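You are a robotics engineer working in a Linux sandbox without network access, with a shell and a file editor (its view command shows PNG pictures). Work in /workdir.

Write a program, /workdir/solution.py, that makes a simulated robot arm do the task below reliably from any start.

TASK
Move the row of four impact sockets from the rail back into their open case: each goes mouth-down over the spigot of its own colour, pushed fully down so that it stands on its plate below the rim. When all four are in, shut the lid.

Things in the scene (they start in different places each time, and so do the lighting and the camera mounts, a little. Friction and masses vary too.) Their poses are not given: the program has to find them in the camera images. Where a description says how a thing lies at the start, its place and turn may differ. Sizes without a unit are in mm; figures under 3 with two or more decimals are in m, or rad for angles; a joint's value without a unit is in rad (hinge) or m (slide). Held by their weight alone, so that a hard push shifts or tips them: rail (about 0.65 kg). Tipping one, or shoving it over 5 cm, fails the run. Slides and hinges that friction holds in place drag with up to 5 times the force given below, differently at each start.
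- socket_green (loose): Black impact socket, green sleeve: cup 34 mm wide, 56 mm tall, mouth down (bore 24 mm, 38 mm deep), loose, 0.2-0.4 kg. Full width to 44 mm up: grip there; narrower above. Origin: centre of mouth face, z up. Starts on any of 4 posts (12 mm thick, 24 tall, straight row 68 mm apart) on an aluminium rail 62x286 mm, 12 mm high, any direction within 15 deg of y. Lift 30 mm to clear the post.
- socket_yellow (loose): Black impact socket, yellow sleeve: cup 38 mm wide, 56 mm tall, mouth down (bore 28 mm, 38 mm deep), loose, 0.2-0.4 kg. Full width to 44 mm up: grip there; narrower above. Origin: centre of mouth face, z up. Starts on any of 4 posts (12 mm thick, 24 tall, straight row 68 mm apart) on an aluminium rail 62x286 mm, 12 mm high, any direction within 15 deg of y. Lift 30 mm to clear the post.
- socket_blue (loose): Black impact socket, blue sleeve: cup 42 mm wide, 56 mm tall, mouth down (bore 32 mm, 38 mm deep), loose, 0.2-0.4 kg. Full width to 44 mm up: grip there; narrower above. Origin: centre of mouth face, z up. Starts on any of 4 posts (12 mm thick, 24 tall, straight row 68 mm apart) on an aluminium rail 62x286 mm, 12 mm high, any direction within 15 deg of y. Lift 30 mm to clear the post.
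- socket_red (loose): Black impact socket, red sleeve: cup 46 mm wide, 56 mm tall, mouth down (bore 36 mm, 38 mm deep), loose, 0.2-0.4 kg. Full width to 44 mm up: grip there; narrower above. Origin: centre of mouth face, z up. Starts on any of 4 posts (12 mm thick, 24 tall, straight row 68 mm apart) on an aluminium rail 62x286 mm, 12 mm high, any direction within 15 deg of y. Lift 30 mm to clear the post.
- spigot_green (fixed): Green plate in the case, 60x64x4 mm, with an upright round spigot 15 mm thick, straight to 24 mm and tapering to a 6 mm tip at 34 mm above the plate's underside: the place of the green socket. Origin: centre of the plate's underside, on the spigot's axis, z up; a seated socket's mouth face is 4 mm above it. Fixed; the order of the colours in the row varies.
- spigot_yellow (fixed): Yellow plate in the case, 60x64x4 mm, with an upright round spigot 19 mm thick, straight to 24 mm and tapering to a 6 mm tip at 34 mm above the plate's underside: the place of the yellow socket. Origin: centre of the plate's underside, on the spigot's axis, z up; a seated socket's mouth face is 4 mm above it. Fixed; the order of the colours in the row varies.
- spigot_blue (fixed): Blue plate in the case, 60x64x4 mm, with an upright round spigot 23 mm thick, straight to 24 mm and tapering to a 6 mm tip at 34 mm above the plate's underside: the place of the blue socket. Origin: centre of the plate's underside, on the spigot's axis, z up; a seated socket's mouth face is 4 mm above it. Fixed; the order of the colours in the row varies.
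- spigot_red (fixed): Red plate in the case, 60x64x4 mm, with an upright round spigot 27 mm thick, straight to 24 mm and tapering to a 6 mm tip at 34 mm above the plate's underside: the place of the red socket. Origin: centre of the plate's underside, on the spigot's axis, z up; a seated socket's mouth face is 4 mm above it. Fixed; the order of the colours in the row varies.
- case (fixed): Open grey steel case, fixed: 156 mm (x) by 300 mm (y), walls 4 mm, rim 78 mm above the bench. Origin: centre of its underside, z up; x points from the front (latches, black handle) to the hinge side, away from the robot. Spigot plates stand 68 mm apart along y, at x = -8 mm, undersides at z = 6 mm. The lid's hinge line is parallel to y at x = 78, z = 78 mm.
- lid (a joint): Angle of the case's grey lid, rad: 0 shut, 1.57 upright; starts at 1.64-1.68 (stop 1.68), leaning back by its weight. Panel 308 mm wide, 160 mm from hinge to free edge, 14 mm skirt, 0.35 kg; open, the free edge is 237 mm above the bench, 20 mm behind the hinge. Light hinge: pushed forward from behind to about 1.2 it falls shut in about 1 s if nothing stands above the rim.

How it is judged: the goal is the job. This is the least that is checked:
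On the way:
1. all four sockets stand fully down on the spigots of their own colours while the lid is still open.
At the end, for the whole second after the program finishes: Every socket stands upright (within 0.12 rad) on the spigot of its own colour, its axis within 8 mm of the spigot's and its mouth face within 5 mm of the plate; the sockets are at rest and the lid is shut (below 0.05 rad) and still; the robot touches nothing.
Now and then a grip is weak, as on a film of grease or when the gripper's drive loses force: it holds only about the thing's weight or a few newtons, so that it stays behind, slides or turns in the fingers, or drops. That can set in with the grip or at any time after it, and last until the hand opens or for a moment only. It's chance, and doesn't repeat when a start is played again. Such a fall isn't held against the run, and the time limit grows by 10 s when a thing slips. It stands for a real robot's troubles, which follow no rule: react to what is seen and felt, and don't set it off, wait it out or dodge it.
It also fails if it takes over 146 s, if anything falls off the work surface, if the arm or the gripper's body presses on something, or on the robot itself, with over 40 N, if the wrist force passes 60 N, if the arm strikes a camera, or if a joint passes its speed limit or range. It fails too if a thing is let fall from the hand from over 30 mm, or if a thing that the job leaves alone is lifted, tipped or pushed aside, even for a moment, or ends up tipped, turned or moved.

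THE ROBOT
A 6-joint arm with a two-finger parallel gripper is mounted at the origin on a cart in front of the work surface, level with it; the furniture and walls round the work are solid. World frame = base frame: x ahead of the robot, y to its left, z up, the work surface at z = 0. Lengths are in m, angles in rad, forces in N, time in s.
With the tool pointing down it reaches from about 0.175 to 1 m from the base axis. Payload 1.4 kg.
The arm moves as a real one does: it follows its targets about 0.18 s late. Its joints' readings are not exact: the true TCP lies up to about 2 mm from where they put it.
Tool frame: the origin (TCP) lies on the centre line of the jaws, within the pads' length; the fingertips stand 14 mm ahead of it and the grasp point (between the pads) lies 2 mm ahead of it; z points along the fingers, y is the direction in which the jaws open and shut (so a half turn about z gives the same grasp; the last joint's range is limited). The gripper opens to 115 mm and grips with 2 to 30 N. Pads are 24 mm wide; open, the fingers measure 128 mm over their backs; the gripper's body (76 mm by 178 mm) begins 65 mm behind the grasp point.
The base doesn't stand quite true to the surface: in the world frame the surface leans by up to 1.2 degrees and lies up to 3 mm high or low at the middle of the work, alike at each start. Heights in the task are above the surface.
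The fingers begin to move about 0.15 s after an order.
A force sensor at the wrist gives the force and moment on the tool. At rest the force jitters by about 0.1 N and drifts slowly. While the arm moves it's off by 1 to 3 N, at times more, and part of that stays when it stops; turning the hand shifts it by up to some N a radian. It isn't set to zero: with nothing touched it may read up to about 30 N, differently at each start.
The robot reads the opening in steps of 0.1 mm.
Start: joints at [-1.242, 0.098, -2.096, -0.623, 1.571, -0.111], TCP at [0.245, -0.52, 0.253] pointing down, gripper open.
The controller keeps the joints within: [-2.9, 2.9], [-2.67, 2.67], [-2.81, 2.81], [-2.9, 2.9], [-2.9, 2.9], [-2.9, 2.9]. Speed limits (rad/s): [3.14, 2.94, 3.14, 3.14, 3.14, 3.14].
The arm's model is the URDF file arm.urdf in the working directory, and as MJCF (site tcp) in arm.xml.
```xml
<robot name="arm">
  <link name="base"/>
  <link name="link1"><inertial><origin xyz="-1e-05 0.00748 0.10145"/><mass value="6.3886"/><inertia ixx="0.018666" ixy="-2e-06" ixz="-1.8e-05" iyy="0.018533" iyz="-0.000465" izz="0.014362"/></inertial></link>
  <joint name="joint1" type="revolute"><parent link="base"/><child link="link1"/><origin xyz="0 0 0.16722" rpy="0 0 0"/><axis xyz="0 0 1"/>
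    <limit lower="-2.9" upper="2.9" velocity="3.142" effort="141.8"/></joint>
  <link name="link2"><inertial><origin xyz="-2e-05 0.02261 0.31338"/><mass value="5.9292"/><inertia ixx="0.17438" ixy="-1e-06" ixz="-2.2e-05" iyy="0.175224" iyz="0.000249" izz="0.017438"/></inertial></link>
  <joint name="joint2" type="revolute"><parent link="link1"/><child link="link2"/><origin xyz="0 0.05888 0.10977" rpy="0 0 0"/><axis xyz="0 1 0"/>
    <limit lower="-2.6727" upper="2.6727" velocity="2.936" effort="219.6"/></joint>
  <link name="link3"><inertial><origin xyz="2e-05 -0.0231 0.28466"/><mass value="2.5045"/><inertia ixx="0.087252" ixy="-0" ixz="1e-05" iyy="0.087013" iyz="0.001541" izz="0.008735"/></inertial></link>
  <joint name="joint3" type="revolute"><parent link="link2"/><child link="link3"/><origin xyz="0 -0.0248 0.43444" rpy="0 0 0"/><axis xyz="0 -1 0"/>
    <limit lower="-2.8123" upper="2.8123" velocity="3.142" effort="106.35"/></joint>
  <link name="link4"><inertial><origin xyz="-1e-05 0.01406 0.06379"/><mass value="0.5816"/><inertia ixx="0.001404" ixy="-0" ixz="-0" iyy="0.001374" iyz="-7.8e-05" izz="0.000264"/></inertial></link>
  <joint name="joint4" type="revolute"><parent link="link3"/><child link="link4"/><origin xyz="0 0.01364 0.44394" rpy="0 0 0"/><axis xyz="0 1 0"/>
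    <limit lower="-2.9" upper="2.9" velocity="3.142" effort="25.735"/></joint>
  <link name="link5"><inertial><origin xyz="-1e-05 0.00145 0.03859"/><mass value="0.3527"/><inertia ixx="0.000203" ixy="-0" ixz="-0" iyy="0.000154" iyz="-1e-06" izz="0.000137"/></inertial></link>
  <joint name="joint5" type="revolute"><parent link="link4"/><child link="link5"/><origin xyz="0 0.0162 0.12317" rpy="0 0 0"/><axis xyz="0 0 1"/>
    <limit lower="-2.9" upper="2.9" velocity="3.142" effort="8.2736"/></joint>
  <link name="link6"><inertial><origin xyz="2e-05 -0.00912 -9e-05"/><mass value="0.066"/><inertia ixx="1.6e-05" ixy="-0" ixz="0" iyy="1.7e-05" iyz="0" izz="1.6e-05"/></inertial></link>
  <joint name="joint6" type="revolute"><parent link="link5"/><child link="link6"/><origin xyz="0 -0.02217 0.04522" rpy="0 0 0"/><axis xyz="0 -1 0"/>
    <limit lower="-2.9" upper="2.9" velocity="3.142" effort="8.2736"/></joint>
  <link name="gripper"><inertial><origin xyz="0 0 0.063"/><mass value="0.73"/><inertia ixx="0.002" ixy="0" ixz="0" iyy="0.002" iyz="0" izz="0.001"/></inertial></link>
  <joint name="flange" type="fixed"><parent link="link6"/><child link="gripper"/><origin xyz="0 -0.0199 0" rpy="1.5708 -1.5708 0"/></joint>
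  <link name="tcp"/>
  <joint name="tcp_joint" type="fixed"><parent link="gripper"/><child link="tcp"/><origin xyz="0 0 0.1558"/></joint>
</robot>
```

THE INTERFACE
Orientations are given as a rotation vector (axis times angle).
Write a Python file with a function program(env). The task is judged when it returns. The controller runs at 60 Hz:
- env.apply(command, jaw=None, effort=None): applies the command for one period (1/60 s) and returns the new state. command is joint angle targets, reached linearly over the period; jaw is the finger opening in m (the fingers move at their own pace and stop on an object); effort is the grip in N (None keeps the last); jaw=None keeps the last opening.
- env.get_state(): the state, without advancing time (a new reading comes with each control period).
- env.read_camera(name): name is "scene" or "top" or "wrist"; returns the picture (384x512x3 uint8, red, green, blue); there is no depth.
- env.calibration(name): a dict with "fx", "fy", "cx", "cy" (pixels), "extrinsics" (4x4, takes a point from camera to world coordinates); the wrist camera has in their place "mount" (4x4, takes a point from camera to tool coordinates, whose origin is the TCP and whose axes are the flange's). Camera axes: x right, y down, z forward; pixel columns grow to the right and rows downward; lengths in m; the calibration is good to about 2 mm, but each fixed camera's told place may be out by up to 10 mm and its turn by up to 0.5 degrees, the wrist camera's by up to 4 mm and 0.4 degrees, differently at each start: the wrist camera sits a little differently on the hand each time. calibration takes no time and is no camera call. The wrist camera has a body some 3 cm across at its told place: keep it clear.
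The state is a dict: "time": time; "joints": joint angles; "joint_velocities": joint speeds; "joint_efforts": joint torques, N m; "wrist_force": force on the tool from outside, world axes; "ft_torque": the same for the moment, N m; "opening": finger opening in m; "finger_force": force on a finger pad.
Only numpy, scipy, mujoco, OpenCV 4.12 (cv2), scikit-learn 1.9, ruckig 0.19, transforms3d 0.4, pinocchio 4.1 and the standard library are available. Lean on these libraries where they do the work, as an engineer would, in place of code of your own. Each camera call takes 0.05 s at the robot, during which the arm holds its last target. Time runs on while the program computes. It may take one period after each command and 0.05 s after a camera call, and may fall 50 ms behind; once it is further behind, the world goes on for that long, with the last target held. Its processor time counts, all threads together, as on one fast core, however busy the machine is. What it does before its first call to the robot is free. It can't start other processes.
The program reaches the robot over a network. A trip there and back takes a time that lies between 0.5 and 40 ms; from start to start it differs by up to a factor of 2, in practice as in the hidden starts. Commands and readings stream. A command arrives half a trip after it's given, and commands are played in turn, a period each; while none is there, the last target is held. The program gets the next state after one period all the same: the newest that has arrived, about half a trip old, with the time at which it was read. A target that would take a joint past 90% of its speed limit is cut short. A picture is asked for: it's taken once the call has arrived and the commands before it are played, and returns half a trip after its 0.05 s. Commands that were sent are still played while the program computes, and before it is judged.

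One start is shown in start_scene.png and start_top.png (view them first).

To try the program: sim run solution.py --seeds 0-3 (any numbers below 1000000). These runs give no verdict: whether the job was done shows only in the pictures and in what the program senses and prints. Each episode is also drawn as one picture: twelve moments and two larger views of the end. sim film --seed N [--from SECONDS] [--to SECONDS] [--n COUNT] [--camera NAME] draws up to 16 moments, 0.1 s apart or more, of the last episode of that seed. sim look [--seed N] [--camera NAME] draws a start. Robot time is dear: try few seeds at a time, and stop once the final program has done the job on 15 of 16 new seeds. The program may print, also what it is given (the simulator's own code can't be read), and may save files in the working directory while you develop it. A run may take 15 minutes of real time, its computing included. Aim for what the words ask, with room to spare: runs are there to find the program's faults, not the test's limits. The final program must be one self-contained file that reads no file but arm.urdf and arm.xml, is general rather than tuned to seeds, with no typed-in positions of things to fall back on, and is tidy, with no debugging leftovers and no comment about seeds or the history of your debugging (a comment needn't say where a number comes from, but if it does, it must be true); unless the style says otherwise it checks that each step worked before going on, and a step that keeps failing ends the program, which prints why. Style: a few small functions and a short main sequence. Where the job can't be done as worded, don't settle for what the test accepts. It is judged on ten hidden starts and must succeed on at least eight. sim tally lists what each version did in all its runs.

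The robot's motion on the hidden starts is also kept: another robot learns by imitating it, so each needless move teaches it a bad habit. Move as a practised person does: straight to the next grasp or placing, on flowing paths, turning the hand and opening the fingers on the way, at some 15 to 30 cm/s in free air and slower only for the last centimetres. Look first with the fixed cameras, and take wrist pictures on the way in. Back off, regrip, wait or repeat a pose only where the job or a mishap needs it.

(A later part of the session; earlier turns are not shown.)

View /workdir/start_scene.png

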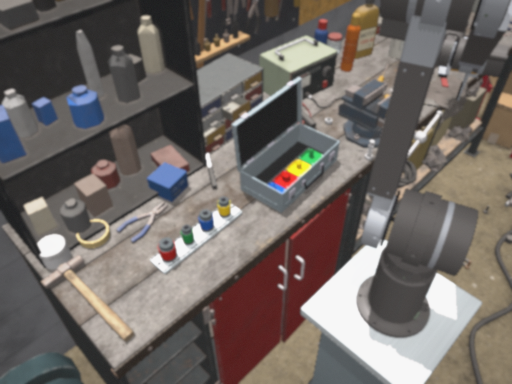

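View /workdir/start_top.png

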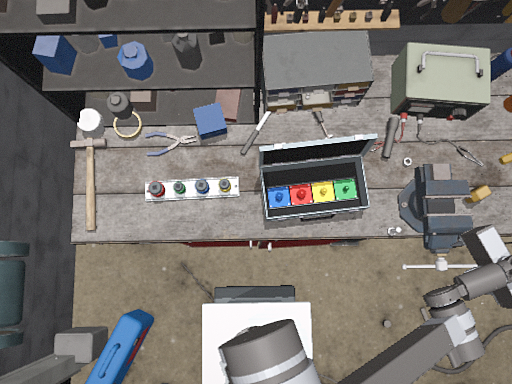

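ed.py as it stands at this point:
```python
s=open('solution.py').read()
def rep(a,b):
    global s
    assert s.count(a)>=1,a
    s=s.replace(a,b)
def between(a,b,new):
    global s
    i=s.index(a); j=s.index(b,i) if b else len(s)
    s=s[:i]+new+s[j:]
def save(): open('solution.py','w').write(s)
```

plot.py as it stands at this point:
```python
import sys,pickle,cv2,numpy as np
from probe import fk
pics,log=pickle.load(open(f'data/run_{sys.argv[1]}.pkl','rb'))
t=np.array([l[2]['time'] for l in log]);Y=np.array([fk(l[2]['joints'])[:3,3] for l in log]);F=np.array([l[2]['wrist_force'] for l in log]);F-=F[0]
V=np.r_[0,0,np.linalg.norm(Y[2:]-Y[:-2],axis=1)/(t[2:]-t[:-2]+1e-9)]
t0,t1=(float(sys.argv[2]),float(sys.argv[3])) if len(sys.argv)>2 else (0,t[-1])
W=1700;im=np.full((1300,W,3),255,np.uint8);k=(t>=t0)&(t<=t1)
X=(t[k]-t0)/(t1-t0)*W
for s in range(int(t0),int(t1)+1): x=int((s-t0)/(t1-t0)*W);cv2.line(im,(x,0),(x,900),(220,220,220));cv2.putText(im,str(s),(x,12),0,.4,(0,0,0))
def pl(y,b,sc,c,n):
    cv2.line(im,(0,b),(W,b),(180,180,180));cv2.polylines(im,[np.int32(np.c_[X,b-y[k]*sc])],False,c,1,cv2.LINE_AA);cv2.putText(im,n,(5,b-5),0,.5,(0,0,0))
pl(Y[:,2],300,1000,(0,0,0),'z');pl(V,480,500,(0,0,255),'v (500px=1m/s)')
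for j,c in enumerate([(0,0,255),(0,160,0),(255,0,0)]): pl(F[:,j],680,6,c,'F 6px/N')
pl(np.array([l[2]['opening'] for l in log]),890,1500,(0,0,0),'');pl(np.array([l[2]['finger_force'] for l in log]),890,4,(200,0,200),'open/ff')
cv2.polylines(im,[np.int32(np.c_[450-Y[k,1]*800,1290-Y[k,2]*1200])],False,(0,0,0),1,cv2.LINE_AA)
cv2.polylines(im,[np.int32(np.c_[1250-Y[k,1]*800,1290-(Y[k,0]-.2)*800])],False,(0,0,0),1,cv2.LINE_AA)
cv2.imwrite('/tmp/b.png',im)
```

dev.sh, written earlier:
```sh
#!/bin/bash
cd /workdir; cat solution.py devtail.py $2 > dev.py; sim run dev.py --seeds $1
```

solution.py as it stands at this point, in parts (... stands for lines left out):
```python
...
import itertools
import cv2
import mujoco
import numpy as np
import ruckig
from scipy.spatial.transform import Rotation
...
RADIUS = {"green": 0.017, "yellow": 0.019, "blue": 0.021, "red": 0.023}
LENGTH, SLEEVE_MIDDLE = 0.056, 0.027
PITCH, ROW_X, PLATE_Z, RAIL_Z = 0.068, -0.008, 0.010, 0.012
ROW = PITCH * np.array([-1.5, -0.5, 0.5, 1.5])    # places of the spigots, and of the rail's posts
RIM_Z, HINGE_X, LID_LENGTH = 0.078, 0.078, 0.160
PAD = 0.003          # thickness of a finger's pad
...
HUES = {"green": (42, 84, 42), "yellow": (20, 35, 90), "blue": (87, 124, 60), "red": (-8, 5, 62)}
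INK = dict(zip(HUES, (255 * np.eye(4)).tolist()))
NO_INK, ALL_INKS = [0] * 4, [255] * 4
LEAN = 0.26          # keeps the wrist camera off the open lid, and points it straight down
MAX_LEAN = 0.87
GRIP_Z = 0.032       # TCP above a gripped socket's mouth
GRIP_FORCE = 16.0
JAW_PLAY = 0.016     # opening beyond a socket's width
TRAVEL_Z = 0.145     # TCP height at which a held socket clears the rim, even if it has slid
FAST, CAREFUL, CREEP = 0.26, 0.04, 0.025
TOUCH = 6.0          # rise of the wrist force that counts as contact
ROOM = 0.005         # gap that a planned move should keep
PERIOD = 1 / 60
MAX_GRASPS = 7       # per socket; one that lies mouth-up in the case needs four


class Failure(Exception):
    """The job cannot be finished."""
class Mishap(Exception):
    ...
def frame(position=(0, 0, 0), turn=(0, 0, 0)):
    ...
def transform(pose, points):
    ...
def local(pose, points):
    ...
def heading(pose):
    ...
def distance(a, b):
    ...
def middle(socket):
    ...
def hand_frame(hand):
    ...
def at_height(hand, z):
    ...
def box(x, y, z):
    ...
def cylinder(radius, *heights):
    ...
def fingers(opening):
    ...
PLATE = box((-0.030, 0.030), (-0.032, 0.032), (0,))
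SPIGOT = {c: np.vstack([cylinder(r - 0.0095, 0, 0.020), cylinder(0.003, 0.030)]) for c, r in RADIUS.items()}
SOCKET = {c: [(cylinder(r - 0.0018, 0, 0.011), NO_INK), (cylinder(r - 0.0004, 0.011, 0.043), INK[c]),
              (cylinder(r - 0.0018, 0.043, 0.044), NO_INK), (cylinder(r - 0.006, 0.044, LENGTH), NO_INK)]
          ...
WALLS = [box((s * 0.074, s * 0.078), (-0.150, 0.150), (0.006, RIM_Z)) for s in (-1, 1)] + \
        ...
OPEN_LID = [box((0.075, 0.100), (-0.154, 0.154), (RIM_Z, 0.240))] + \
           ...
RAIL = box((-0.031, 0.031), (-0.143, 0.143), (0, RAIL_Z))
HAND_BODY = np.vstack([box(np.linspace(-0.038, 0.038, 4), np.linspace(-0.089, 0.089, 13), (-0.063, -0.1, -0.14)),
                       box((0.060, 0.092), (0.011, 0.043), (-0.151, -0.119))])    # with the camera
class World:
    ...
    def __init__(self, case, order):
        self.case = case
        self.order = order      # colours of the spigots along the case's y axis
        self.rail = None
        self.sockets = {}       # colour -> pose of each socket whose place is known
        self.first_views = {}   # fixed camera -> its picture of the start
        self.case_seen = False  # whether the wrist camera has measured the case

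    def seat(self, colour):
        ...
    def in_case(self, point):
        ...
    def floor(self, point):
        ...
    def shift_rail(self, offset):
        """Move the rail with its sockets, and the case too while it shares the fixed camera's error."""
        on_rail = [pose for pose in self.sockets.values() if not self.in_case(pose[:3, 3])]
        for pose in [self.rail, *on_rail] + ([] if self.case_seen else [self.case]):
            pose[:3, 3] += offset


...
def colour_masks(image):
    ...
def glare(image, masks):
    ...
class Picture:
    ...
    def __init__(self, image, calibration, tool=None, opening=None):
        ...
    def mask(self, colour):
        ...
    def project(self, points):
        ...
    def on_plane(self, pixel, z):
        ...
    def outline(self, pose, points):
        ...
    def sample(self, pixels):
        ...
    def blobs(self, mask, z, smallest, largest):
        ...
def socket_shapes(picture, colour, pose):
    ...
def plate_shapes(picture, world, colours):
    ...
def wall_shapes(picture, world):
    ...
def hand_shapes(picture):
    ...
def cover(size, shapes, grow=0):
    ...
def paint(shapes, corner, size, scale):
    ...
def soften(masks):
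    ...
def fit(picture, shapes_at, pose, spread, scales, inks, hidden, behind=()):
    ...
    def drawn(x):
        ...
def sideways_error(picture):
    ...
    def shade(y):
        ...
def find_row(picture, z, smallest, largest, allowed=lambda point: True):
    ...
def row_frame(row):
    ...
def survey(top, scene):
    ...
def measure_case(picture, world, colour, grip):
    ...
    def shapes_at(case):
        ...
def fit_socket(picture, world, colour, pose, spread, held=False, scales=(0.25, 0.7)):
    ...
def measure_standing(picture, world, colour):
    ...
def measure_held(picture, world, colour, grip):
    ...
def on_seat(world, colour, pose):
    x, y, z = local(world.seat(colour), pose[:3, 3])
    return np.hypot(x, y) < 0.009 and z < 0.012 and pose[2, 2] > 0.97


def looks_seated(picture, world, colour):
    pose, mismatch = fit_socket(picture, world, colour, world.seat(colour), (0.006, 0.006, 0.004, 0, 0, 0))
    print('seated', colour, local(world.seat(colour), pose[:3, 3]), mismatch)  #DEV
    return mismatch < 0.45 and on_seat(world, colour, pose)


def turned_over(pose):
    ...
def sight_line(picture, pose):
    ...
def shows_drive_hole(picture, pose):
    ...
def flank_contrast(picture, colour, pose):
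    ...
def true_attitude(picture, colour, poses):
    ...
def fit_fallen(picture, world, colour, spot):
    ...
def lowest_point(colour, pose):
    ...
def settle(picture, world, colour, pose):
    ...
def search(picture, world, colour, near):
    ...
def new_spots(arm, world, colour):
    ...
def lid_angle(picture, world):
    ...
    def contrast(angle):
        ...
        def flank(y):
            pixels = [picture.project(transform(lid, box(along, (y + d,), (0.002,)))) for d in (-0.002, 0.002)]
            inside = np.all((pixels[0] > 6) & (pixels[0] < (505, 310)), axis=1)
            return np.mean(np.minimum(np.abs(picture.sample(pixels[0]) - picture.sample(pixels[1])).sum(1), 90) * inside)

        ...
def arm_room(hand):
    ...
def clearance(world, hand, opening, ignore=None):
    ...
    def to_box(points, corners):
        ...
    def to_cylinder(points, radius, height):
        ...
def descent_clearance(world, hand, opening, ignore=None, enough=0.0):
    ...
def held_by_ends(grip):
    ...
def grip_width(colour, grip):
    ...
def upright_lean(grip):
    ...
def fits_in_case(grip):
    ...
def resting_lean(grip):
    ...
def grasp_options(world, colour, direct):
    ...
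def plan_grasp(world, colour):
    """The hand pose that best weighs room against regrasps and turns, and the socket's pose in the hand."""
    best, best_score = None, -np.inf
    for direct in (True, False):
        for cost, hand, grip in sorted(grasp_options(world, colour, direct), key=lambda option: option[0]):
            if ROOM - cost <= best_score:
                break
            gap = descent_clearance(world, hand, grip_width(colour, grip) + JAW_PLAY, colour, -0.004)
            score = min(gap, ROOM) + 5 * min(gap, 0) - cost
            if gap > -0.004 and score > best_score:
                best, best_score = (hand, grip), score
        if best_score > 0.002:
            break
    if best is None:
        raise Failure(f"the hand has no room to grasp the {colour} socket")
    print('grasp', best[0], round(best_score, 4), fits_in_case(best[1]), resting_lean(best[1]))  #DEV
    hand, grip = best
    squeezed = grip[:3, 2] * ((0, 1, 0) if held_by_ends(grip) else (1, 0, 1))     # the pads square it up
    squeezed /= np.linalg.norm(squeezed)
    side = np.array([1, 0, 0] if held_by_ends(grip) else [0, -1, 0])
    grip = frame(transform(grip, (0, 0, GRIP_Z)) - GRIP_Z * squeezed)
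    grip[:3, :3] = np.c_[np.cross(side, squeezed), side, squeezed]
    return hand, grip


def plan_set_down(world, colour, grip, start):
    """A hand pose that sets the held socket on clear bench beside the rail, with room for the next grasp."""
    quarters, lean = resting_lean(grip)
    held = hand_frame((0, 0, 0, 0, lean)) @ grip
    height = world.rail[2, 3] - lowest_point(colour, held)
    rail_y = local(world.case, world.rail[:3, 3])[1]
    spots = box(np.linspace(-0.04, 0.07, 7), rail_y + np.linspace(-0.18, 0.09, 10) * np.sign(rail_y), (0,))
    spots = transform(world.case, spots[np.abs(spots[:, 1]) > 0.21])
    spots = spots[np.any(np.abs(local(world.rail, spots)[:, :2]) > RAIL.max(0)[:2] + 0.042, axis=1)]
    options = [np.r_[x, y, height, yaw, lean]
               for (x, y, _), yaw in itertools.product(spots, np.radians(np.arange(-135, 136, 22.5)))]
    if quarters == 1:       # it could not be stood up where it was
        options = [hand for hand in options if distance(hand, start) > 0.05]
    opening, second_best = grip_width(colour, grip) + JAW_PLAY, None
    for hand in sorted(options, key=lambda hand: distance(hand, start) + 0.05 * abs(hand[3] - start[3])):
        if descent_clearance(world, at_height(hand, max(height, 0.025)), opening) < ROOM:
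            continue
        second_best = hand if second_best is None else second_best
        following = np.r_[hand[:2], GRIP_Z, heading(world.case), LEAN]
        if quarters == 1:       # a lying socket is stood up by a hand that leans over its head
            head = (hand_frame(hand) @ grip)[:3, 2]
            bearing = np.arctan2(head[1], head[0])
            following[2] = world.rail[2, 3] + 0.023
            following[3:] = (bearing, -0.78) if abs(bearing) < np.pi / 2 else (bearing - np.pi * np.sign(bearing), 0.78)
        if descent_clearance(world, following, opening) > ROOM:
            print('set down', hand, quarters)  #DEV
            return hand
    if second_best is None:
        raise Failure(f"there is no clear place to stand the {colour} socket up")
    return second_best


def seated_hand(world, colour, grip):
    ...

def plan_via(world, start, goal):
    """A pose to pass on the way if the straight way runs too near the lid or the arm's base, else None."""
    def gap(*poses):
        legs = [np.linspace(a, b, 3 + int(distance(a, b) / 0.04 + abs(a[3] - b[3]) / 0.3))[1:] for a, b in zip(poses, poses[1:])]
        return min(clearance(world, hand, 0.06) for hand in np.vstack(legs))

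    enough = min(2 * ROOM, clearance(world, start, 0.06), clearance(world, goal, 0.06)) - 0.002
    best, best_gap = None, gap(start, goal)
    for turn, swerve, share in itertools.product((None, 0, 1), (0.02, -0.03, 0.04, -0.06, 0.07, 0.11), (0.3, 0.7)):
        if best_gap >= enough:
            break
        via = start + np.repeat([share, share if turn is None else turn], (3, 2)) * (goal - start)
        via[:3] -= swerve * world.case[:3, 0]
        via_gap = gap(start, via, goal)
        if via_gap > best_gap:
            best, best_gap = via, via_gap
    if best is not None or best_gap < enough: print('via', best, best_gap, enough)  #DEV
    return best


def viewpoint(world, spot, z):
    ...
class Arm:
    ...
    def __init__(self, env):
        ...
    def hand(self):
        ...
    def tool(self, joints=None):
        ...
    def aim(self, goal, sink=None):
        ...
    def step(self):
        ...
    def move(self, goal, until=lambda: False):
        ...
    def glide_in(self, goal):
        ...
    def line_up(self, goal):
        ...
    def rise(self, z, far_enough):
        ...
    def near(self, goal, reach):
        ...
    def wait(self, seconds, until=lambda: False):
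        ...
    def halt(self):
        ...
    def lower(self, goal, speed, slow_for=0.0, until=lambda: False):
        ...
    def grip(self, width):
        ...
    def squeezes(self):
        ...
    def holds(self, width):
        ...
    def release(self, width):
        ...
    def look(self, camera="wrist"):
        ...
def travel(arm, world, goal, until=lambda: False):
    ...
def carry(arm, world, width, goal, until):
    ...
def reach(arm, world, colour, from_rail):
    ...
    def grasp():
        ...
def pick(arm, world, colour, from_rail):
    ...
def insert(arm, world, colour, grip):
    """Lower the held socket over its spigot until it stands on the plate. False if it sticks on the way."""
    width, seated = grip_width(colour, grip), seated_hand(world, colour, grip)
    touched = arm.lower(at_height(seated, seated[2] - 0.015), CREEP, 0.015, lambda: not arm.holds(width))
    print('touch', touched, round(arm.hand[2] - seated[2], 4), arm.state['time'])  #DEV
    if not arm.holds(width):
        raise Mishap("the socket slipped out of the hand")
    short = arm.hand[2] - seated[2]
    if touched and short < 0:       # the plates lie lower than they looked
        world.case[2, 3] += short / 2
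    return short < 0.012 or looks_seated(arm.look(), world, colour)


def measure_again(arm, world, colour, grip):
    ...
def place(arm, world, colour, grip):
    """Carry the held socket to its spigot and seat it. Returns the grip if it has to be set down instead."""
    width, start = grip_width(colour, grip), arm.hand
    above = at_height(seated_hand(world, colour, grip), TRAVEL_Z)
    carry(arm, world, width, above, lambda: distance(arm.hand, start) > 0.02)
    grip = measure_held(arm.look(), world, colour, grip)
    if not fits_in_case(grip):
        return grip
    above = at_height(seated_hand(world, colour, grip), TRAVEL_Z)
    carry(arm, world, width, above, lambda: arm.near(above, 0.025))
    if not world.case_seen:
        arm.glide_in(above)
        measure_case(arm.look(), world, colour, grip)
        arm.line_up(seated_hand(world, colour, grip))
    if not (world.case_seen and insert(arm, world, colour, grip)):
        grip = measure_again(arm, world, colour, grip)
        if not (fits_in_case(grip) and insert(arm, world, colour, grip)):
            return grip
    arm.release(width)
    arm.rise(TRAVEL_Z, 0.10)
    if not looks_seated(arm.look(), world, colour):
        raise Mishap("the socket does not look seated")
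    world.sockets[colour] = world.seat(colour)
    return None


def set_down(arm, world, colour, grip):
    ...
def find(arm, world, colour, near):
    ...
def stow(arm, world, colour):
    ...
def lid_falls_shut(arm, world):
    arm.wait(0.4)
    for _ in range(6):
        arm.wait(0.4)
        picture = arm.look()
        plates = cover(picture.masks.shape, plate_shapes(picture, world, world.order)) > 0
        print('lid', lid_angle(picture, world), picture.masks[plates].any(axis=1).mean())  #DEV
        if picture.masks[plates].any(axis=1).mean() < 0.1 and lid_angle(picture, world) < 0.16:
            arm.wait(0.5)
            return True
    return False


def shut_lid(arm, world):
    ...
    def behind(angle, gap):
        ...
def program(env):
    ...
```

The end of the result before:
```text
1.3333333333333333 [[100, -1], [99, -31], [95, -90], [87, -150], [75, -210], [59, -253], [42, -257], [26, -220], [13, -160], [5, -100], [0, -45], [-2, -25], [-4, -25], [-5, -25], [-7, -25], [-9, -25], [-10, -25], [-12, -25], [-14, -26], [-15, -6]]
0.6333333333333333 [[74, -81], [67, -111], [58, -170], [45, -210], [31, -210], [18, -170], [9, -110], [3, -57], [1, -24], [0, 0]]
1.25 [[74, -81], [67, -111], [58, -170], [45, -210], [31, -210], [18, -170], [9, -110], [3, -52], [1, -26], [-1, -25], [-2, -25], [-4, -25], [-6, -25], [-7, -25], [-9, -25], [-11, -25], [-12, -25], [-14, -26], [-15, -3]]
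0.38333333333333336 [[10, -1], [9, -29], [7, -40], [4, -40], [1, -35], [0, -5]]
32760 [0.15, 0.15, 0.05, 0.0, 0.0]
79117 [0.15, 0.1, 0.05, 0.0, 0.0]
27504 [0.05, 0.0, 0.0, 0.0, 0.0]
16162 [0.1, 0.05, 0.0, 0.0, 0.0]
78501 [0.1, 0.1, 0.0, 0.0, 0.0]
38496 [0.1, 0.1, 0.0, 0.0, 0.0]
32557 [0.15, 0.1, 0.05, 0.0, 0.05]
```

```bash
cd /workdir; python - <<'E'
from ed import *
rep("box(along, (y + d,), (0.002,))","box(along, (y + d,), (0.008,))")
rep("lid_angle(picture, world) < 0.16","lid_angle(picture, world) < 0.13")
rep("CREEP, 0.015, lambda","CREEP, 0.019, lambda")
save()
E
cat > hook2.py <<'E'
_hk=dict(t0=None,n=0,did=set(),k=0)
def HOOK(r,q,jaw,effort):
    if not r.log: return jaw,effort
    s=r.log[-1][2]; t=s['time']; h=_hk
    if s['finger_force']>10 and h['t0'] is None: h['t0']=t; h['n']+=1; h['w']=s['opening']
    if h['t0'] and jaw>h['w']+0.004: h['t0']=None; h['k']=0
    if h['t0']:
        if h['n']==1 and t-h['t0']>0.02: return jaw,2.0
        if h['n']==3 and 1.3<t-h['t0']<1.75: return jaw,2.0
        if h['n']==4 and 0.45<t-h['t0']<0.65: return jaw,2.0
    return jaw,effort
E
./dev.sh 22-23 hook2.py | grep -vE "^    (via)" | sed 's/np.float64//g'
```

```text
seed 22: ran (35.65 s, 0.05 s of it while the program computed)
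  peaks (forces smoothed over 0.04 s; joint_speed as a share of its limit): {'wrist_N': 19.77, 'joint_speed': 0.36}
  printed:
    grasp [0.4674 0.1054 0.044  0.0288 0.26  ] 0.005 True (0, (0.2599999999999998))
    camera 0.002000000000000008
    standing green [0.4682 0.1122 0.0103] 0.08011653
    standing green [0.4677 0.1115 0.009 ] 0.17347403
    green: the grip gave way at lift-off; gripping again
    held green [ 0.0012 -0.0002  0.0009] [-0.0244 -0.0007  0.9997] 0.09606639
    case [ 0.4578 -0.1846 -0.0068] 0.042309566208749656 0.023508538
    touch True 0.0027 7.5167
    seated green [-0.0005 -0.0004  0.0014] 0.030816773
    grasp [0.4471 0.1763 0.041  0.2168 0.26  ] 0.0048 True (0, (0.2599999999999998))
    standing blue [0.4472 0.1761 0.0074] 0.1426539
    held blue [ 0.0003 -0.0005  0.0028] [-0.0132 -0.0032  0.9999] 0.065432385
    touch True 0.0024 13.925
    seated blue [ 0.0017 -0.0008  0.003 ] 0.02551213
    grasp [0.4265 0.2409 0.0394 0.0423 0.26  ] 0.005 True (0, (0.2599999999999998))
    standing red [0.4268 0.241  0.0082] 0.102941394
    held red [ 0.0005 -0.0006  0.004 ] [-0.0123 -0.0035  0.9999] 0.07296226
    touch True -0.0001 21.3667
    seated red [ 0.0016 -0.0014  0.0009] 0.021795731
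    grasp [0.4061 0.3058 0.0402 0.0423 0.26  ] 0.005 True (0, (0.2599999999999998))
    standing yellow [0.4063 0.3059 0.0084] 0.08463014
    held yellow [ 0.0008 -0.0003  0.0039] [-0.0184 -0.0044  0.9998] 0.0850081
    touch True 0.0004 29.875
    seated yellow [ 0.0012 -0.0013 -0.0003] 0.024955485
    lid 0.0 0.0
    done: four sockets seated and the lid shut
    TAG 29115 end 34.3
seed 23: ran (39.6 s, 0.4 s of it while the program computed)
  peaks (forces smoothed over 0.04 s; joint_speed as a share of its limit): {'wrist_N': 14.99, 'joint_speed': 0.42}
  printed:
    grasp [ 0.4113 -0.1097  0.044  -0.0977  0.26  ] 0.005 True (0, (0.2599999999999998))
    camera 0.002000000000000008
    standing yellow [ 0.4125 -0.1072  0.0112] 0.06521432
    standing yellow [ 0.4117 -0.1076  0.01  ] 0.13998456
    yellow: the grip gave way at lift-off; gripping again
    yellow: the socket slipped out of the hand
    hole 0.49942528735632186
    fallen yellow [ 0.4069 -0.1065  0.0326] [-0.0007 -0.0182  0.9998] 0.121278726 13
    grasp [ 0.4073 -0.1069  0.042  -0.0977  0.26  ] 0.005 True (0, (0.26000005996502784))
    held yellow [ 0.0002 -0.      0.0005] [-0.0179  0.0064  0.9998] 0.095948875
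    case [0.4776 0.278  0.0043] -0.09292762553676519 0.019935103
    touch True 0.0036 10.9833
    seated yellow [0.0017 0.001  0.0044] 0.028248243
    grasp [ 0.4235 -0.1745  0.042  -0.0929  0.26  ] 0.005 True (0, (0.2599999999999998))
    standing red [ 0.4232 -0.1749  0.0084] 0.16681232
    held red [ 0.0008 -0.0004  0.0022] [-0.0001  0.0037  1.    ] 0.078065
    touch True 0.0012 18.2333
    seated red [0.0019 0.0001 0.0017] 0.019197721
    grasp [ 0.435  -0.2419  0.0404 -0.0929  0.26  ] 0.005 True (0, (0.2599999999999998))
    standing green [ 0.4348 -0.2417  0.0068] 0.1680414
    held green [ 0.0002 -0.0002  0.0004] [0.0026 0.0023 1.    ] 0.082116105
    touch True 0.0019 25.6917
    seated green [ 0.0014 -0.0005  0.0034] 0.026091844
    grasp [ 0.4466 -0.3087  0.0388 -0.0929  0.26  ] 0.005 True (0, (0.2599999999999998))
    standing blue [ 0.4465 -0.3085  0.0057] 0.15652613
    held blue [ 0.0005 -0.0003  0.0014] [0.0029 0.0029 1.    ] 0.07704819
    touch True 0.0014 33.9
    seated blue [ 0.0002 -0.0004  0.0026] 0.026104406
    lid 0.05 0.0
    done: four sockets seated and the lid shut
    TAG 53175 end 38.25
seed 22 drawn, picture: /workdir/pics/film_32_22.png
seed 23 drawn, picture: /workdir/pics/film_32_23.png
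2 run
```

```bash
cd /workdir; python plot.py 53175 3 5.5
```

View /tmp/b.png

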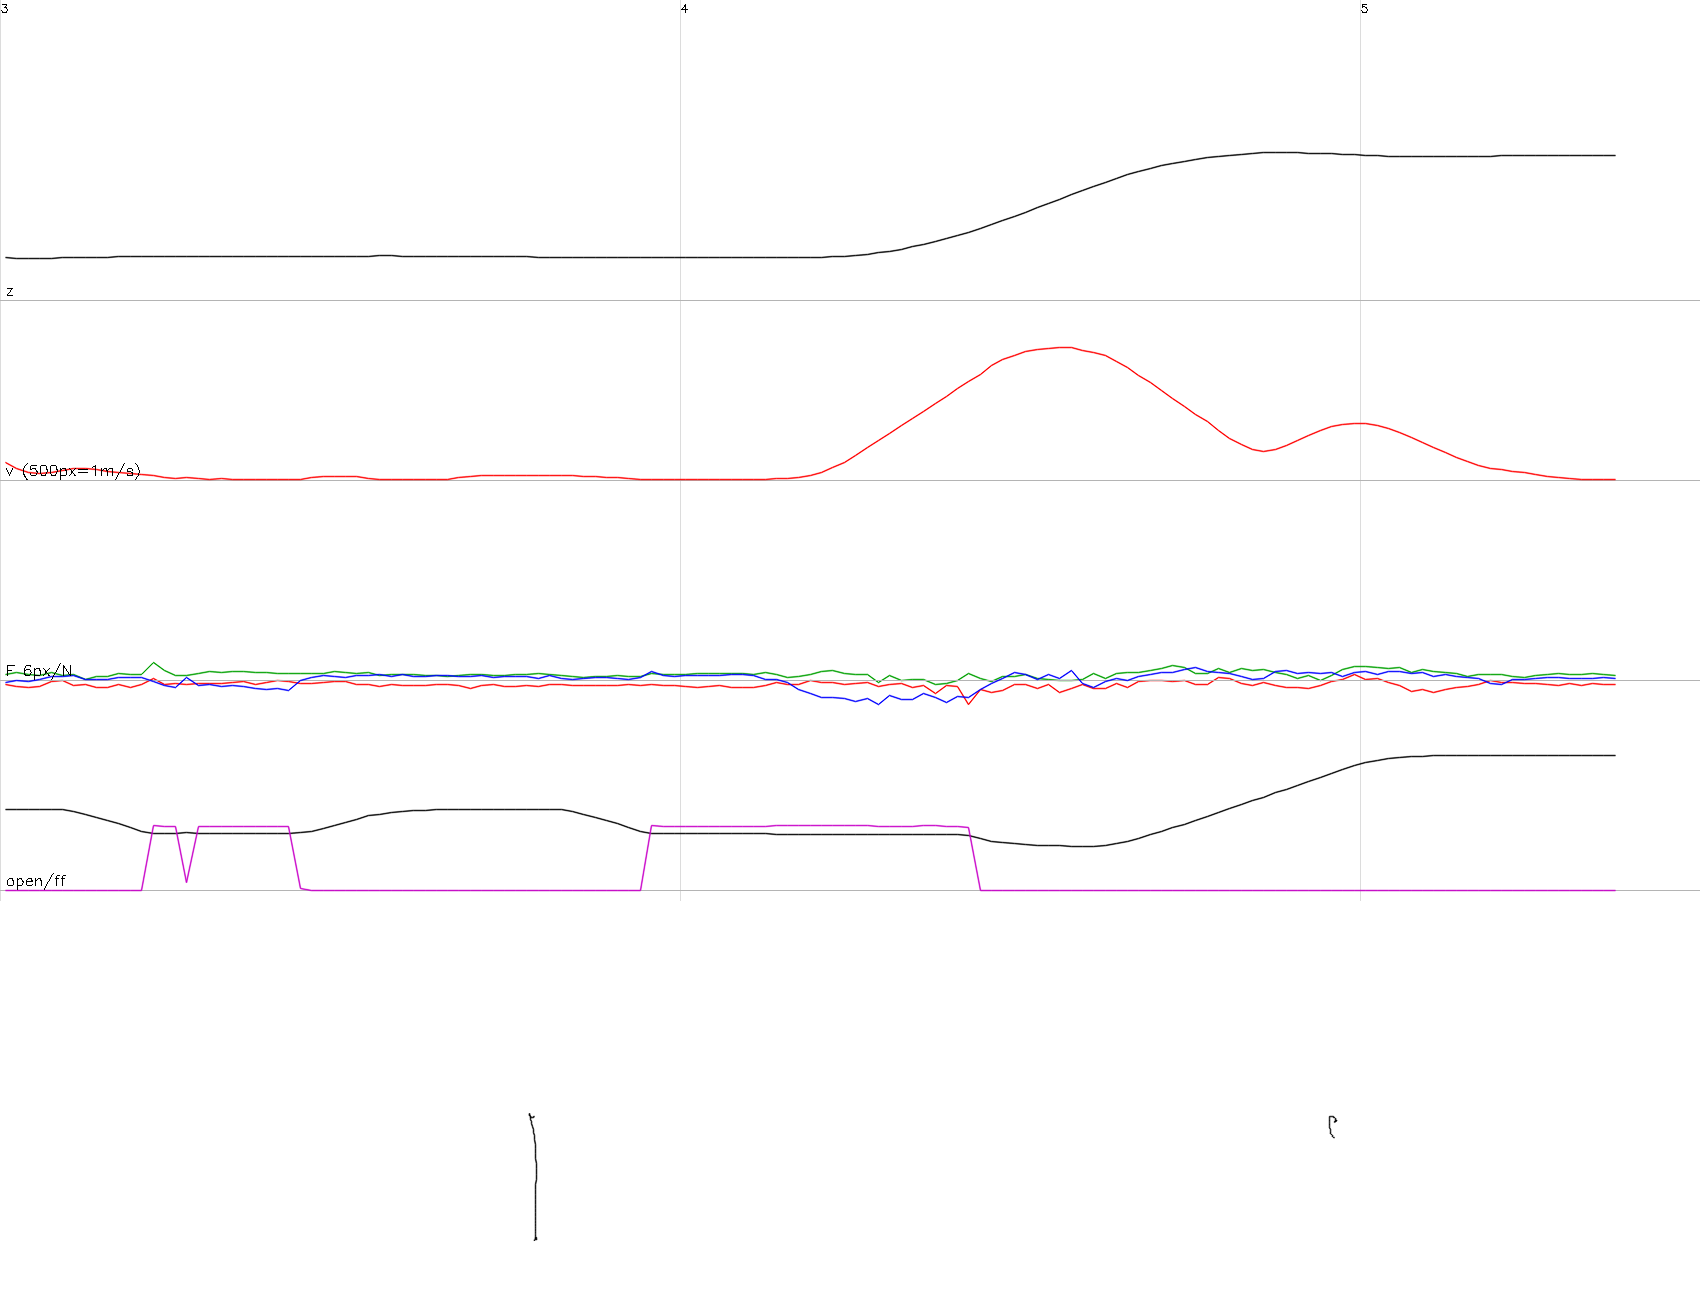

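```bash
cd /workdir; python - <<'E'
from ed import *
rep("ROOM = 0.005 ","ROOM = 0.004 ")
rep("min(2 * ROOM,","min(0.010,")
rep("if best_score > 0.002:","if best_score > 0.001:")
save()
E
cat > hook3.py <<'E'
_n=dict(g=0,c=0,h=0)
_pg,_mc,_mh=plan_grasp,measure_case,measure_held
def plan_grasp(w,c):
    hand,grip=_pg(w,c); _n['g']+=1; hand=hand.copy()
    if _n['g'] in (2,3): hand[2]+=0.018
    if _n['g']==4: hand[4]-=0.3
    return hand,grip
def measure_case(p,w,c,g):
    _mc(p,w,c,g); _n['c']+=1
    if _n['c']==1: w.case[0,3]-=0.015
def measure_held(p,w,c,g):
    r=_mh(p,w,c,g)
    return g if _n['g']==3 else r
E
./dev.sh 24-25 hook3.py | grep -vE "^    (via)" | sed 's/np.float64//g'
```

```text
seed 24: ran (56.03 s, 3.83 s of it while the program computed)
  peaks (forces smoothed over 0.04 s; joint_speed as a share of its limit): {'wrist_N': 26.22, 'joint_speed': 0.55}
  printed:
    grasp [0.478  0.0453 0.044  0.0012 0.26  ] 0.004 True (0, (0.2599999999999998))
    camera -0.0007499999999999946
    standing red [0.4989 0.0357 0.0095] 0.083991975
    standing red [0.4976 0.0328 0.0084] 0.16139545
    held red [-0.0003  0.0005  0.0008] [0.0023 0.0006 1.    ] 0.11777626
    case [ 0.4572 -0.2134 -0.0047] 0.007596141930190084 0.029902514
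    touch True 0.0027 7.4417
    seated red [ 0.0111 -0.0037  0.0208] 0.13326737
    red: the socket does not look seated
    seated red [ 0.0051 -0.0029  0.0243] 0.27456057
    hole 0.8722617487361917
    fallen red [ 0.454  -0.2546  0.0345] [ 0.3273 -0.2735 -0.9045] 0.17395295 26
    grasp [ 0.4556 -0.2561  0.0322 -0.3415  0.26  ] -0.0061 False (2, (-0.15634939309033236))
    set down [ 0.4005  0.0134  0.0204 -0.3927 -0.1563] 2
    hole 0.42746932056270576
    fallen red [0.3682 0.0284 0.0216] [-0.0089 -0.0259  0.9996] 0.12451048 13
    grasp [0.3685 0.0282 0.0284 0.0076 0.26  ] 0.004 True (0, (0.25999885962301317))
    held red [ 0.0006  0.0004 -0.0162] [-0.02    0.0022  0.9998] 0.114797056
    touch True 0.0189 21.375
    seated red [0.0008 0.0012 0.0019] 0.0175522
    seated red [ 0.0101 -0.0037  0.0195] 0.12623812
    red: the socket does not look seated
    seated red [ 0.0042 -0.0035  0.0279] 0.23563078
    hole 0.6822993093965173
    fallen red [ 0.4512 -0.2504  0.0551] [-0.4683 -0.0227  0.8833] 0.19991024 26
    grasp [ 0.4487 -0.2488  0.0415  0.0076  0.78  ] 0.0036 True (0, (0.29241348112328325))
    held red [-0.0064 -0.0003 -0.0021] [0.073  0.0016 0.9973] 0.14897525
    set down [0.4005 0.0134 0.0309 0.     0.3905] 0
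    hole 0.5063492063492063
    fallen red [0.3977 0.0144 0.0238] [-0.0054 -0.0035  1.    ] 0.18075782 13
    grasp [0.3976 0.0144 0.0284 0.0076 0.26  ] 0.004 True (0, (0.259999962100923))
    held red [0.0001 0.0004 0.0014] [-0.0202  0.0018  0.9998] 0.09815647
    touch True 0.0036 36.8
    seated red [ 0.0121 -0.0032  0.0208] 0.14526464
    red: the socket does not look seated
    seated red [ 0.0054 -0.0024  0.0232] 0.31563064
    hole 0.7881484959731353
    fallen red [ 0.455  -0.2543  0.0362] [-0.1755  0.3378  0.9247] 0.10269877 26
    grasp [ 0.4503 -0.2494  0.0495 -0.6905  0.52  ] -0.0016 False (0, (0.1577567492019898))
    set down [ 0.4188  0.0135  0.0383 -0.7854  0.1578] 0
    hole 0.48856196934906815
    fallen red [0.4059 0.0312 0.0237] [ 0.0142 -0.0685  0.9976] 0.170751 13
    grasp [0.4059 0.0313 0.0284 0.0076 0.26  ] 0.004 True (0, (0.2600111536566425))
    held red [0.0006 0.0003 0.0017] [-0.0193  0.0013  0.9998] 0.0949123
    touch True 0.0041 52.225
    seated red [ 0.0117 -0.0038  0.021 ] 0.15029815
    red: the socket does not look seated
    seated red [ 0.005  -0.0031  0.0206] 0.3245754
    hole 0.7161036238394729
    fallen red [ 0.4549 -0.2544  0.0355] [-0.1614  0.3001  0.9402] 0.09712858 26
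    stopped: the red socket is not seated after 7 grasps
    TAG 24602 end 54.6417
seed 25: stopped at 166.01 s: out of time (166.01 s, 8.92 s of it while the program computed)
  peaks (forces smoothed over 0.04 s; joint_speed as a share of its limit): {'wrist_N': 53.03, 'joint_speed': 0.58}
  printed:
    grasp [ 0.447  -0.0154  0.044  -0.0375  0.26  ] 0.004 True (0, (0.2599999999999998))
    camera -0.0007499999999999946
    standing yellow [ 0.4578 -0.0159  0.0111] 0.05834672
    standing yellow [ 0.4574 -0.0167  0.0097] 0.14227374
    held yellow [ 0.0005 -0.0002 -0.0003] [-0.0163  0.0016  0.9999] 0.07884729
    case [0.4321 0.2728 0.0031] -0.029012174492120568 0.025043782
    touch True 0.0255 6.4917
    seated yellow [-0.0069  0.0035  0.0023] 0.03663406
    seated yellow [ 0.0113 -0.0067  0.0298] 0.28789443
    yellow: the socket does not look seated
    seated yellow [ 0.0137 -0.0019 -0.0053] 0.16121094
    hole 0.8535395763656634
    fallen yellow [0.4311 0.2287 0.045 ] [-0.2369  0.3787  0.8947] 0.11858913 26
    grasp [ 0.4262  0.2341  0.056  -0.7271  0.52  ] -0.0032 False (0, (0.0731316753455431))
    yellow: the fingers closed on nothing
    seated yellow [ 0.0092 -0.0077  0.0262] 0.40513882
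    hole 0.9910364145658264
    fallen yellow [0.4332 0.2395 0.031 ] [ 0.4249  0.2231 -0.8773] 0.12538208 26
    grasp [0.4324 0.2377 0.0476 0.3201 0.39  ] -0.0083 False (2, (-0.10492521423901024))
    set down [ 0.3694  0.0096  0.0316  0.3927 -0.1049] 2
    flanks [((9.9), 1.0, 0.0, -0.0), ((9.8), 1.0, 0.0, -0.0), ((9.7), 1.0, 0.0, 0.0), ((9.5), 1.0, 0.0, 0.0), ((9.4), 1.0, 1.0, -0.0), ((7.0), -1.0, -1.0, 0.0), ((5.7), -1.0, -0.0, -0.0), ((5.6), -1.0, -0.0, 0.0), ((5.2), -1.0, -0.0, 0.0)]
    fallen yellow [0.3787 0.018  0.0247] [ 0.8665  0.4987 -0.0212] 0.023731247 13
    grasp [0.3809 0.0217 0.0163 0.4946 0.26  ] -0.0027 False (1, (0.260001597648281))
    set down [ 0.386  -0.0509  0.0163  1.5708  0.26  ] 1
    flanks [((9.1), -0.0, 1.0, 0.0), ((8.8), 0.0, 1.0, 0.0), ((8.1), -0.0, 1.0, 0.0), ((7.7), 0.0, 1.0, 0.0), ((7.1), -0.0, -1.0, -0.0), ((6.6), -0.0, 1.0, -0.0), ((6.2), 0.0, -1.0, -0.0), ((5.6), 0.0, -1.0, -0.0), ((5.1), 0.0, -1.0, 0.0), ((4.7), -0.0, -1.0, -0.0)]
    fallen yellow [ 0.3865 -0.0551  0.023 ] [-0.0039  0.9954  0.0959] 0.019385146 13
    grasp [ 0.386  -0.0494  0.0163 -1.5998  0.78  ] -0.001 False (0, (-0.7906486723608186))
    set down [ 0.386  -0.0509  0.0297 -1.9635 -0.7906] 0
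    hole 0.4358661803203434
    fallen yellow [ 0.3864 -0.0515  0.0242] [-0.0579 -0.012   0.9983] 0.20114172 13
    grasp [ 0.3865 -0.0515  0.0297 -0.029   0.26  ] 0.004 True (0, (0.25996644173694783))
    held yellow [ 0.0002 -0.0002 -0.0005] [-0.0425  0.0055  0.9991] 0.07532032
    touch True 0.0028 48.7667
    seated yellow [ 0.0131 -0.0047  0.0262] 0.25760368
    yellow: the socket does not look seated
    seated yellow [ 0.0087 -0.0015  0.0061] 0.41869056
    grasp [ 0.4781 -0.0815  0.0417 -0.029   0.26  ] 0.004 True (0, (0.2599999999999998))
    standing blue [ 0.4785 -0.0817  0.0089] 0.1428814
    held blue [-0.0001  0.     -0.0022] [-0.0102  0.0018  0.9999] 0.07801717
    touch True 0.002 55.55
    seated blue [ 0.014  -0.0043  0.0287] 0.17772985
    blue: the socket does not look seated
    seated blue [ 0.0077 -0.003   0.0166] 0.39517552
    hole 0.7299549073486931
    fallen blue [0.4277 0.1626 0.0448] [-0.1519  0.3275  0.9325] 0.09638701 26
    grasp [ 0.4233  0.1677  0.0565 -0.7271  0.52  ] 0.0002 True (0, (0.17868729025314067))
    held blue [-0.0109 -0.0004 -0.0018] [ 0.1787 -0.0083  0.9839] 0.14303449
    set down [ 0.3694  0.0094  0.0414 -0.7854  0.3808] 0
    hole 0.38795430293139166
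    fallen blue [0.369  0.0097 0.0223] [-0.0239 -0.0224  0.9995] 0.062940545 1
    grasp [ 0.3695  0.0095  0.0289 -0.029   0.26  ] 0.004 True (0, (0.2599958460246894))
    held blue [ 0.0005 -0.0001  0.0006] [-0.0274  0.0029  0.9996] 0.0940942
    touch True 0.0015 71.3583
    seated blue [ 0.0139 -0.0038  0.0283] 0.18062274
    blue: the socket does not look seated
    seated blue [ 0.008  -0.0025  0.0127] 0.38782427
    hole 0.7916565835820494
    fallen blue [0.4279 0.1626 0.0433] [-0.1523  0.3497  0.9244] 0.09339759 26
    grasp [ 0.4228  0.1699  0.0551 -0.9017  0.78  ] -0.0133 False (0, (0.40045713898455926))
    set down [ 0.3694  0.0094  0.0381 -0.7854  0.4005] 0
    hole 0.3908194057567317
    fallen blue [0.3464 0.0281 0.0213] [-0.0256 -0.0118  0.9996] 0.045069136 1
    grasp [0.3474 0.0276 0.0289 1.1927 0.26  ] 0.0028 True (0, (0.2599972908854187))
    held blue [-0.0003  0.0001  0.0006] [-0.0272 -0.0192  0.9994] 0.07222377
    touch True 0.0018 87.1917
    seated blue [ 0.015  -0.0047  0.0274] 0.16923092
    blue: the socket does not look seated
    seated blue [ 0.0064 -0.0035  0.0201] 0.40616226
    hole 0.6942672162309675
    fallen blue [0.4278 0.1628 0.0429] [-0.136   0.3282  0.9348] 0.09295095 26
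    grasp [ 0.4233  0.1692  0.0558 -0.9017  0.65  ] -0.0136 True (0, (0.29949679273587604))
    held blue [-0.0047 -0.0029  0.0005] [0.0176 0.0024 0.9998] 0.18919832
    set down [ 0.3694  0.0094  0.038  -0.7854  0.3512] 0
    hole 0.38645045762037405
    fallen blue [0.3639 0.0136 0.0225] [-0.0224 -0.021   0.9995] 0.06907214 1
    grasp [ 0.3644  0.0135  0.0289 -0.3781  0.26  ] 0.0037 True (0, (0.2599979520508895))
    held blue [ 0.0006 -0.0002  0.0008] [-0.021   0.0035  0.9998] 0.08971092
    touch True 0.0025 102.9333
    seated blue [ 0.0132 -0.0036  0.0271] 0.1889243
    blue: the socket does not look seated
    seated blue [ 0.0078 -0.0018  0.0095] 0.3829325
    grasp [ 0.4992 -0.1465  0.0409 -0.029   0.26  ] 0.004 True (0, (0.2599999999999998))
    standing red [ 0.4995 -0.1465  0.0079] 0.15254235
    held red [-0.0005 -0.0003 -0.0002] [-0.0038  0.001   1.    ] 0.07774782
    touch True 0.0076 110.7917
    seated red [ 0.0122 -0.003   0.022 ] 0.13948783
    red: the socket does not look seated
    seated red [ 0.0057 -0.0025  0.023 ] 0.29208773
    hole 0.7168749999999999
    fallen red [0.4327 0.3677 0.0478] [-0.178   0.3184  0.9311] 0.105440274 26
    grasp [ 0.4281  0.373   0.0572 -0.7271  0.52  ] -0.0052 False (0, (0.1654725502354113))
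    red: the fingers met something on the way down
    seated red [ 0.01   -0.0037  0.0286] 0.23140825
    hole 0.6854152005629839
    fallen red [0.4338 0.372  0.0674] [-0.3202 -0.068   0.9449] 0.21082795 26
    grasp [0.4322 0.3717 0.0722 0.1455 0.52  ] 0.0036 True (0, (0.18709922847284854))
    held red [-0.0114 -0.0035 -0.0125] [ 0.1079 -0.0019  0.9942] 0.2110424
    touch True 0.0415 122.6917
    seated red [-0.0032  0.0081  0.0028] 0.044775847
    seated red [-0.007   0.0032  0.0002] 0.039280117
    grasp [ 0.5201 -0.2112  0.0399 -0.029   0.26  ] 0.004 True (0, (0.2599999999999998))
    standing green [ 0.5208 -0.2116  0.0063] 0.15886948
    held green [-0.0008  0.0001 -0.0008] [-0.0094  0.0022  1.    ] 0.10534122
    touch True 0.0014 130.5167
    seated green [ 0.0108 -0.0044  0.0282] 0.31747907
    green: the socket does not look seated
    seated green [ 0.0002 -0.0014  0.0109] 0.61359274
    hole 0.9827021555317376
    fallen green [0.4361 0.2973 0.0349] [ 0.3342 -0.4421 -0.8324] 0.1383329 26
    grasp [ 0.4339  0.298   0.0458 -0.7271  0.52  ] -0.0327 False (2, (-0.05850193268410386))
    set down [ 0.3694  0.0091  0.0283 -0.7854 -0.0585] 2
    flanks [((8.5), 1.0, -1.0, 0.0), ((8.4), 0.0, -1.0, -0.0), ((7.8), 1.0, -1.0, 0.0), ((7.0), 0.0, -1.0, -0.0), ((6.9), 0.0, -1.0, -0.0), ((5.8), -0.0, 1.0, 0.0), ((5.5), -0.0, 1.0, 0.0), ((5.1), -1.0, 1.0, -0.0), ((5.0), -1.0, -0.0, 0.0), ((4.8), -1.0, 1.0, -0.0), ((4.8), -1.0, -1.0, 0.0), ((4.6), 1.0, 0.0, -0.0), ((4.4), -1.0, -0.0, 0.0), ((4.3), 1.0, 1.0, -0.0), ((4.2), 1.0, 1.0, -0.0), ((4.2), 1.0, 0.0, -0.0), ((4.1), 1.0, 1.0, -0.0), ((3.9), 1.0, 1.0, -0.0), ((3.7), -1.0, -1.0, 0.0), ((3.6), 1.0, 0.0, -0.0), ((3.6), -1.0, -1.0, 0.0), ((3.4), -1.0, -1.0, 0.0), ((3.3), -1.0, -0.0, 0.0)]
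    fallen green [ 0.3763 -0.0088  0.0172] [ 0.5072 -0.8602 -0.0532] 0.022800453 13
    grasp [ 0.3789 -0.0159  0.0145 -1.0762 -0.78  ] -0.0013 False (0, (0.7908215356299242))
    set down [ 0.3686 -0.0209  0.0299 -1.1781  0.7908] 0
    hole 0.39706225832403397
    fallen green [ 0.3673 -0.0209  0.0236] [-0.0238 -0.0293  0.9993] 0.070385404 1
    grasp [ 0.3667 -0.0206  0.0263  0.3201  0.26  ] 0.0037 True (0, (0.25999245816036387))
    held green [0.0013 0.0003 0.0011] [-0.0393 -0.002   0.9992] 0.11978221
    touch True 0.025 156.7917
    seated green [-0.0076  0.0026  0.0056] 0.033561938
    seated green [ 0.0088 -0.0047  0.0264] 0.36777484
    green: the socket does not look seated
    seated green [ 0.0072 -0.0015  0.0019] 0.5103624
    hole 0.901290582778786
    fallen green [0.4363 0.2967 0.0306] [ 0.3404 -0.4217 -0.8404] 0.1311802 26
    grasp [ 0.4339  0.2971  0.0459 -0.7271  0.52  ] -0.0327 False (2, (-0.04661942744554182))
    set down [ 0.3694  0.0091  0.0283 -0.7854 -0.0466] 2
seed 24 drawn, picture: /workdir/pics/film_34_24.png
seed 25 drawn, picture: /workdir/pics/film_34_25.png
2 run
```

```bash
cd /workdir; python - <<'E'
from ed import *
rep("    return short < 0.012 or looks_seated(arm.look(), world, colour)","    return short < 0.012")
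rep('''        raise Mishap("the socket does not look seated")''','''        world.case_seen = False
        raise Mishap("the socket does not look seated")''')
rep("return mismatch < 0.45 and on_seat","return mismatch < 0.3 and on_seat")
rep("np.hypot(x, y) < 0.009 and z < 0.012","np.hypot(x, y) < 0.008 and z < 0.012")
rep("    for hand in sorted(options, key=lambda hand: distance(hand, start) + 0.05 * abs(hand[3] - start[3])):","    for hand in sorted(options, key=cost):")
rep('''    quarters, lean = resting_lean(grip)
    held =''','''    def cost(hand):
        """The way there, and a liking for places well back from the bench's front."""
        return distance(hand, start) + 0.05 * abs(hand[3] - start[3]) + 2 * abs(local(world.case, hand[:3])[0] - 0.03)

    quarters, lean = resting_lean(grip)
    held =''')
rep("        self.case_seen = False  # whether the wrist camera has measured the case","        self.case_seen = False  # whether the case's pose comes from the wrist camera and is trusted")
rep("and the case too while it shares the fixed camera's error","and the case too while it has no measurement of its own")
save()
E
./dev.sh 24 hook3.py | grep -vE "^    (via|flanks|hole)" | sed 's/np.float64//g'
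```

```text
seed 24: ran (68.42 s, 2.19 s of it while the program computed)
  peaks (forces smoothed over 0.04 s; joint_speed as a share of its limit): {'wrist_N': 28.96, 'joint_speed': 0.44}
  printed:
    grasp [0.478  0.0453 0.044  0.0012 0.26  ] 0.004 True (0, (0.2599999999999998))
    camera -0.0007499999999999946
    standing red [0.4989 0.0357 0.0095] 0.083991975
    standing red [0.4976 0.0328 0.0084] 0.16139545
    red: the socket slipped out of the hand
    fallen red [0.4966 0.0335 0.0363] [ 0.0109 -0.004   0.9999] 0.15922453 13
    grasp [0.4965 0.0336 0.0404 0.0012 0.26  ] 0.004 True (0, (0.26000024695735746))
    held red [-0.0009  0.0006 -0.0163] [0.0003 0.0005 1.    ] 0.13481066
    case [ 0.4572 -0.2135 -0.0051] 0.006894359984233988 0.032900367
    touch True 0.0039 10.3583
    seated red [ 0.011  -0.0034  0.0225] 0.14051908
    red: the socket does not look seated
    seated red [ 0.0052 -0.0026  0.0255] 0.2613503
    fallen red [ 0.4533 -0.2477  0.0412] [-0.3599 -0.0862  0.929 ] 0.16238649 26
    grasp [ 0.4515 -0.2476  0.0404  0.0069  0.65  ] 0.0034 True (0, (0.2798459634829591))
    held red [-0.009  -0.0041 -0.0055] [0.065  0.0027 0.9979] 0.26550788
    held red [-0.0059 -0.0041 -0.0164] [-0.0394  0.0019  0.9992] 0.2959251
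    case [ 0.4573 -0.2131 -0.0051] 0.004265650516440063 0.022638092
    touch True 0.0192 17.8167
    held red [-0.0054  0.0009 -0.0165] [-0.0812 -0.0012  0.9967] 0.13524517
    case [ 0.4576 -0.2134 -0.0053] 0.006237000246683729 0.021394558
    touch True 0.016 20.6833
    set down [0.4162 0.0136 0.0284 0.     0.2798] 0
    fallen red [0.4064 0.0151 0.0227] [ 0.0004 -0.029   0.9996] 0.17555457 13
    grasp [0.4065 0.015  0.0284 0.0062 0.26  ] 0.004 True (0, (0.26000003094025237))
    held red [ 0.0097  0.0009 -0.0003] [-0.0503  0.0009  0.9987] 0.050544366
    set down [ 0.4162  0.0136  0.0301  0.     -0.0675] 0
    fallen red [0.4194 0.0137 0.0251] [0.0023 0.0138 0.9999] 0.18757932 13
    grasp [0.4193 0.0139 0.0284 0.0062 0.26  ] 0.004 True (0, (0.2600000799087532))
    held red [0.0001 0.0004 0.0012] [-0.0183  0.0015  0.9998] 0.10965386
    touch True -0.0006 37.925
    seated red [ 0.002  -0.0015  0.0012] 0.020587442
    grasp [0.5048 0.1004 0.0404 0.0062 0.26  ] 0.004 True (0, (0.2599999999999998))
    standing yellow [0.5021 0.1014 0.0082] 0.1582553
    yellow: the socket slipped out of the hand
    fallen yellow [0.5021 0.1022 0.0381] [ 0.0041 -0.0144  0.9999] 0.16277137 13
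    grasp [0.5019 0.1025 0.0402 0.0062 0.26  ] 0.004 True (0, (0.26000015075333316))
    held yellow [-0.0003  0.001   0.0003] [-0.02   -0.0008  0.9998] 0.16559725
    touch True -0.0019 48.0833
    seated yellow [ 0.0018 -0.0018  0.0004] 0.02712347
    grasp [0.5093 0.1691 0.0402 0.0062 0.26  ] 0.004 True (0, (0.2599999999999998))
    standing green [0.5061 0.1697 0.0074] 0.19917807
    held green [0.0002 0.0008 0.002 ] [-0.0084 -0.0012  1.    ] 0.13763432
    touch True 0.0003 54.7167
    seated green [ 0.0024 -0.0013  0.004 ] 0.03850053
    grasp [0.5133 0.2373 0.0394 0.0062 0.26  ] 0.004 True (0, (0.2599999999999998))
    standing blue [0.5105 0.2378 0.0065] 0.21942596
    held blue [0.0006 0.0004 0.0055] [-0.0011 -0.0011  1.    ] 0.10021494
    touch True -0.0012 62.5917
    seated blue [ 0.0013 -0.0013 -0.0009] 0.026074452
    lid 0.0 0.0
    done: four sockets seated and the lid shut
    TAG 24602 end 67.0083
seed 24 drawn, picture: /workdir/pics/film_35_24.png
1 run
```

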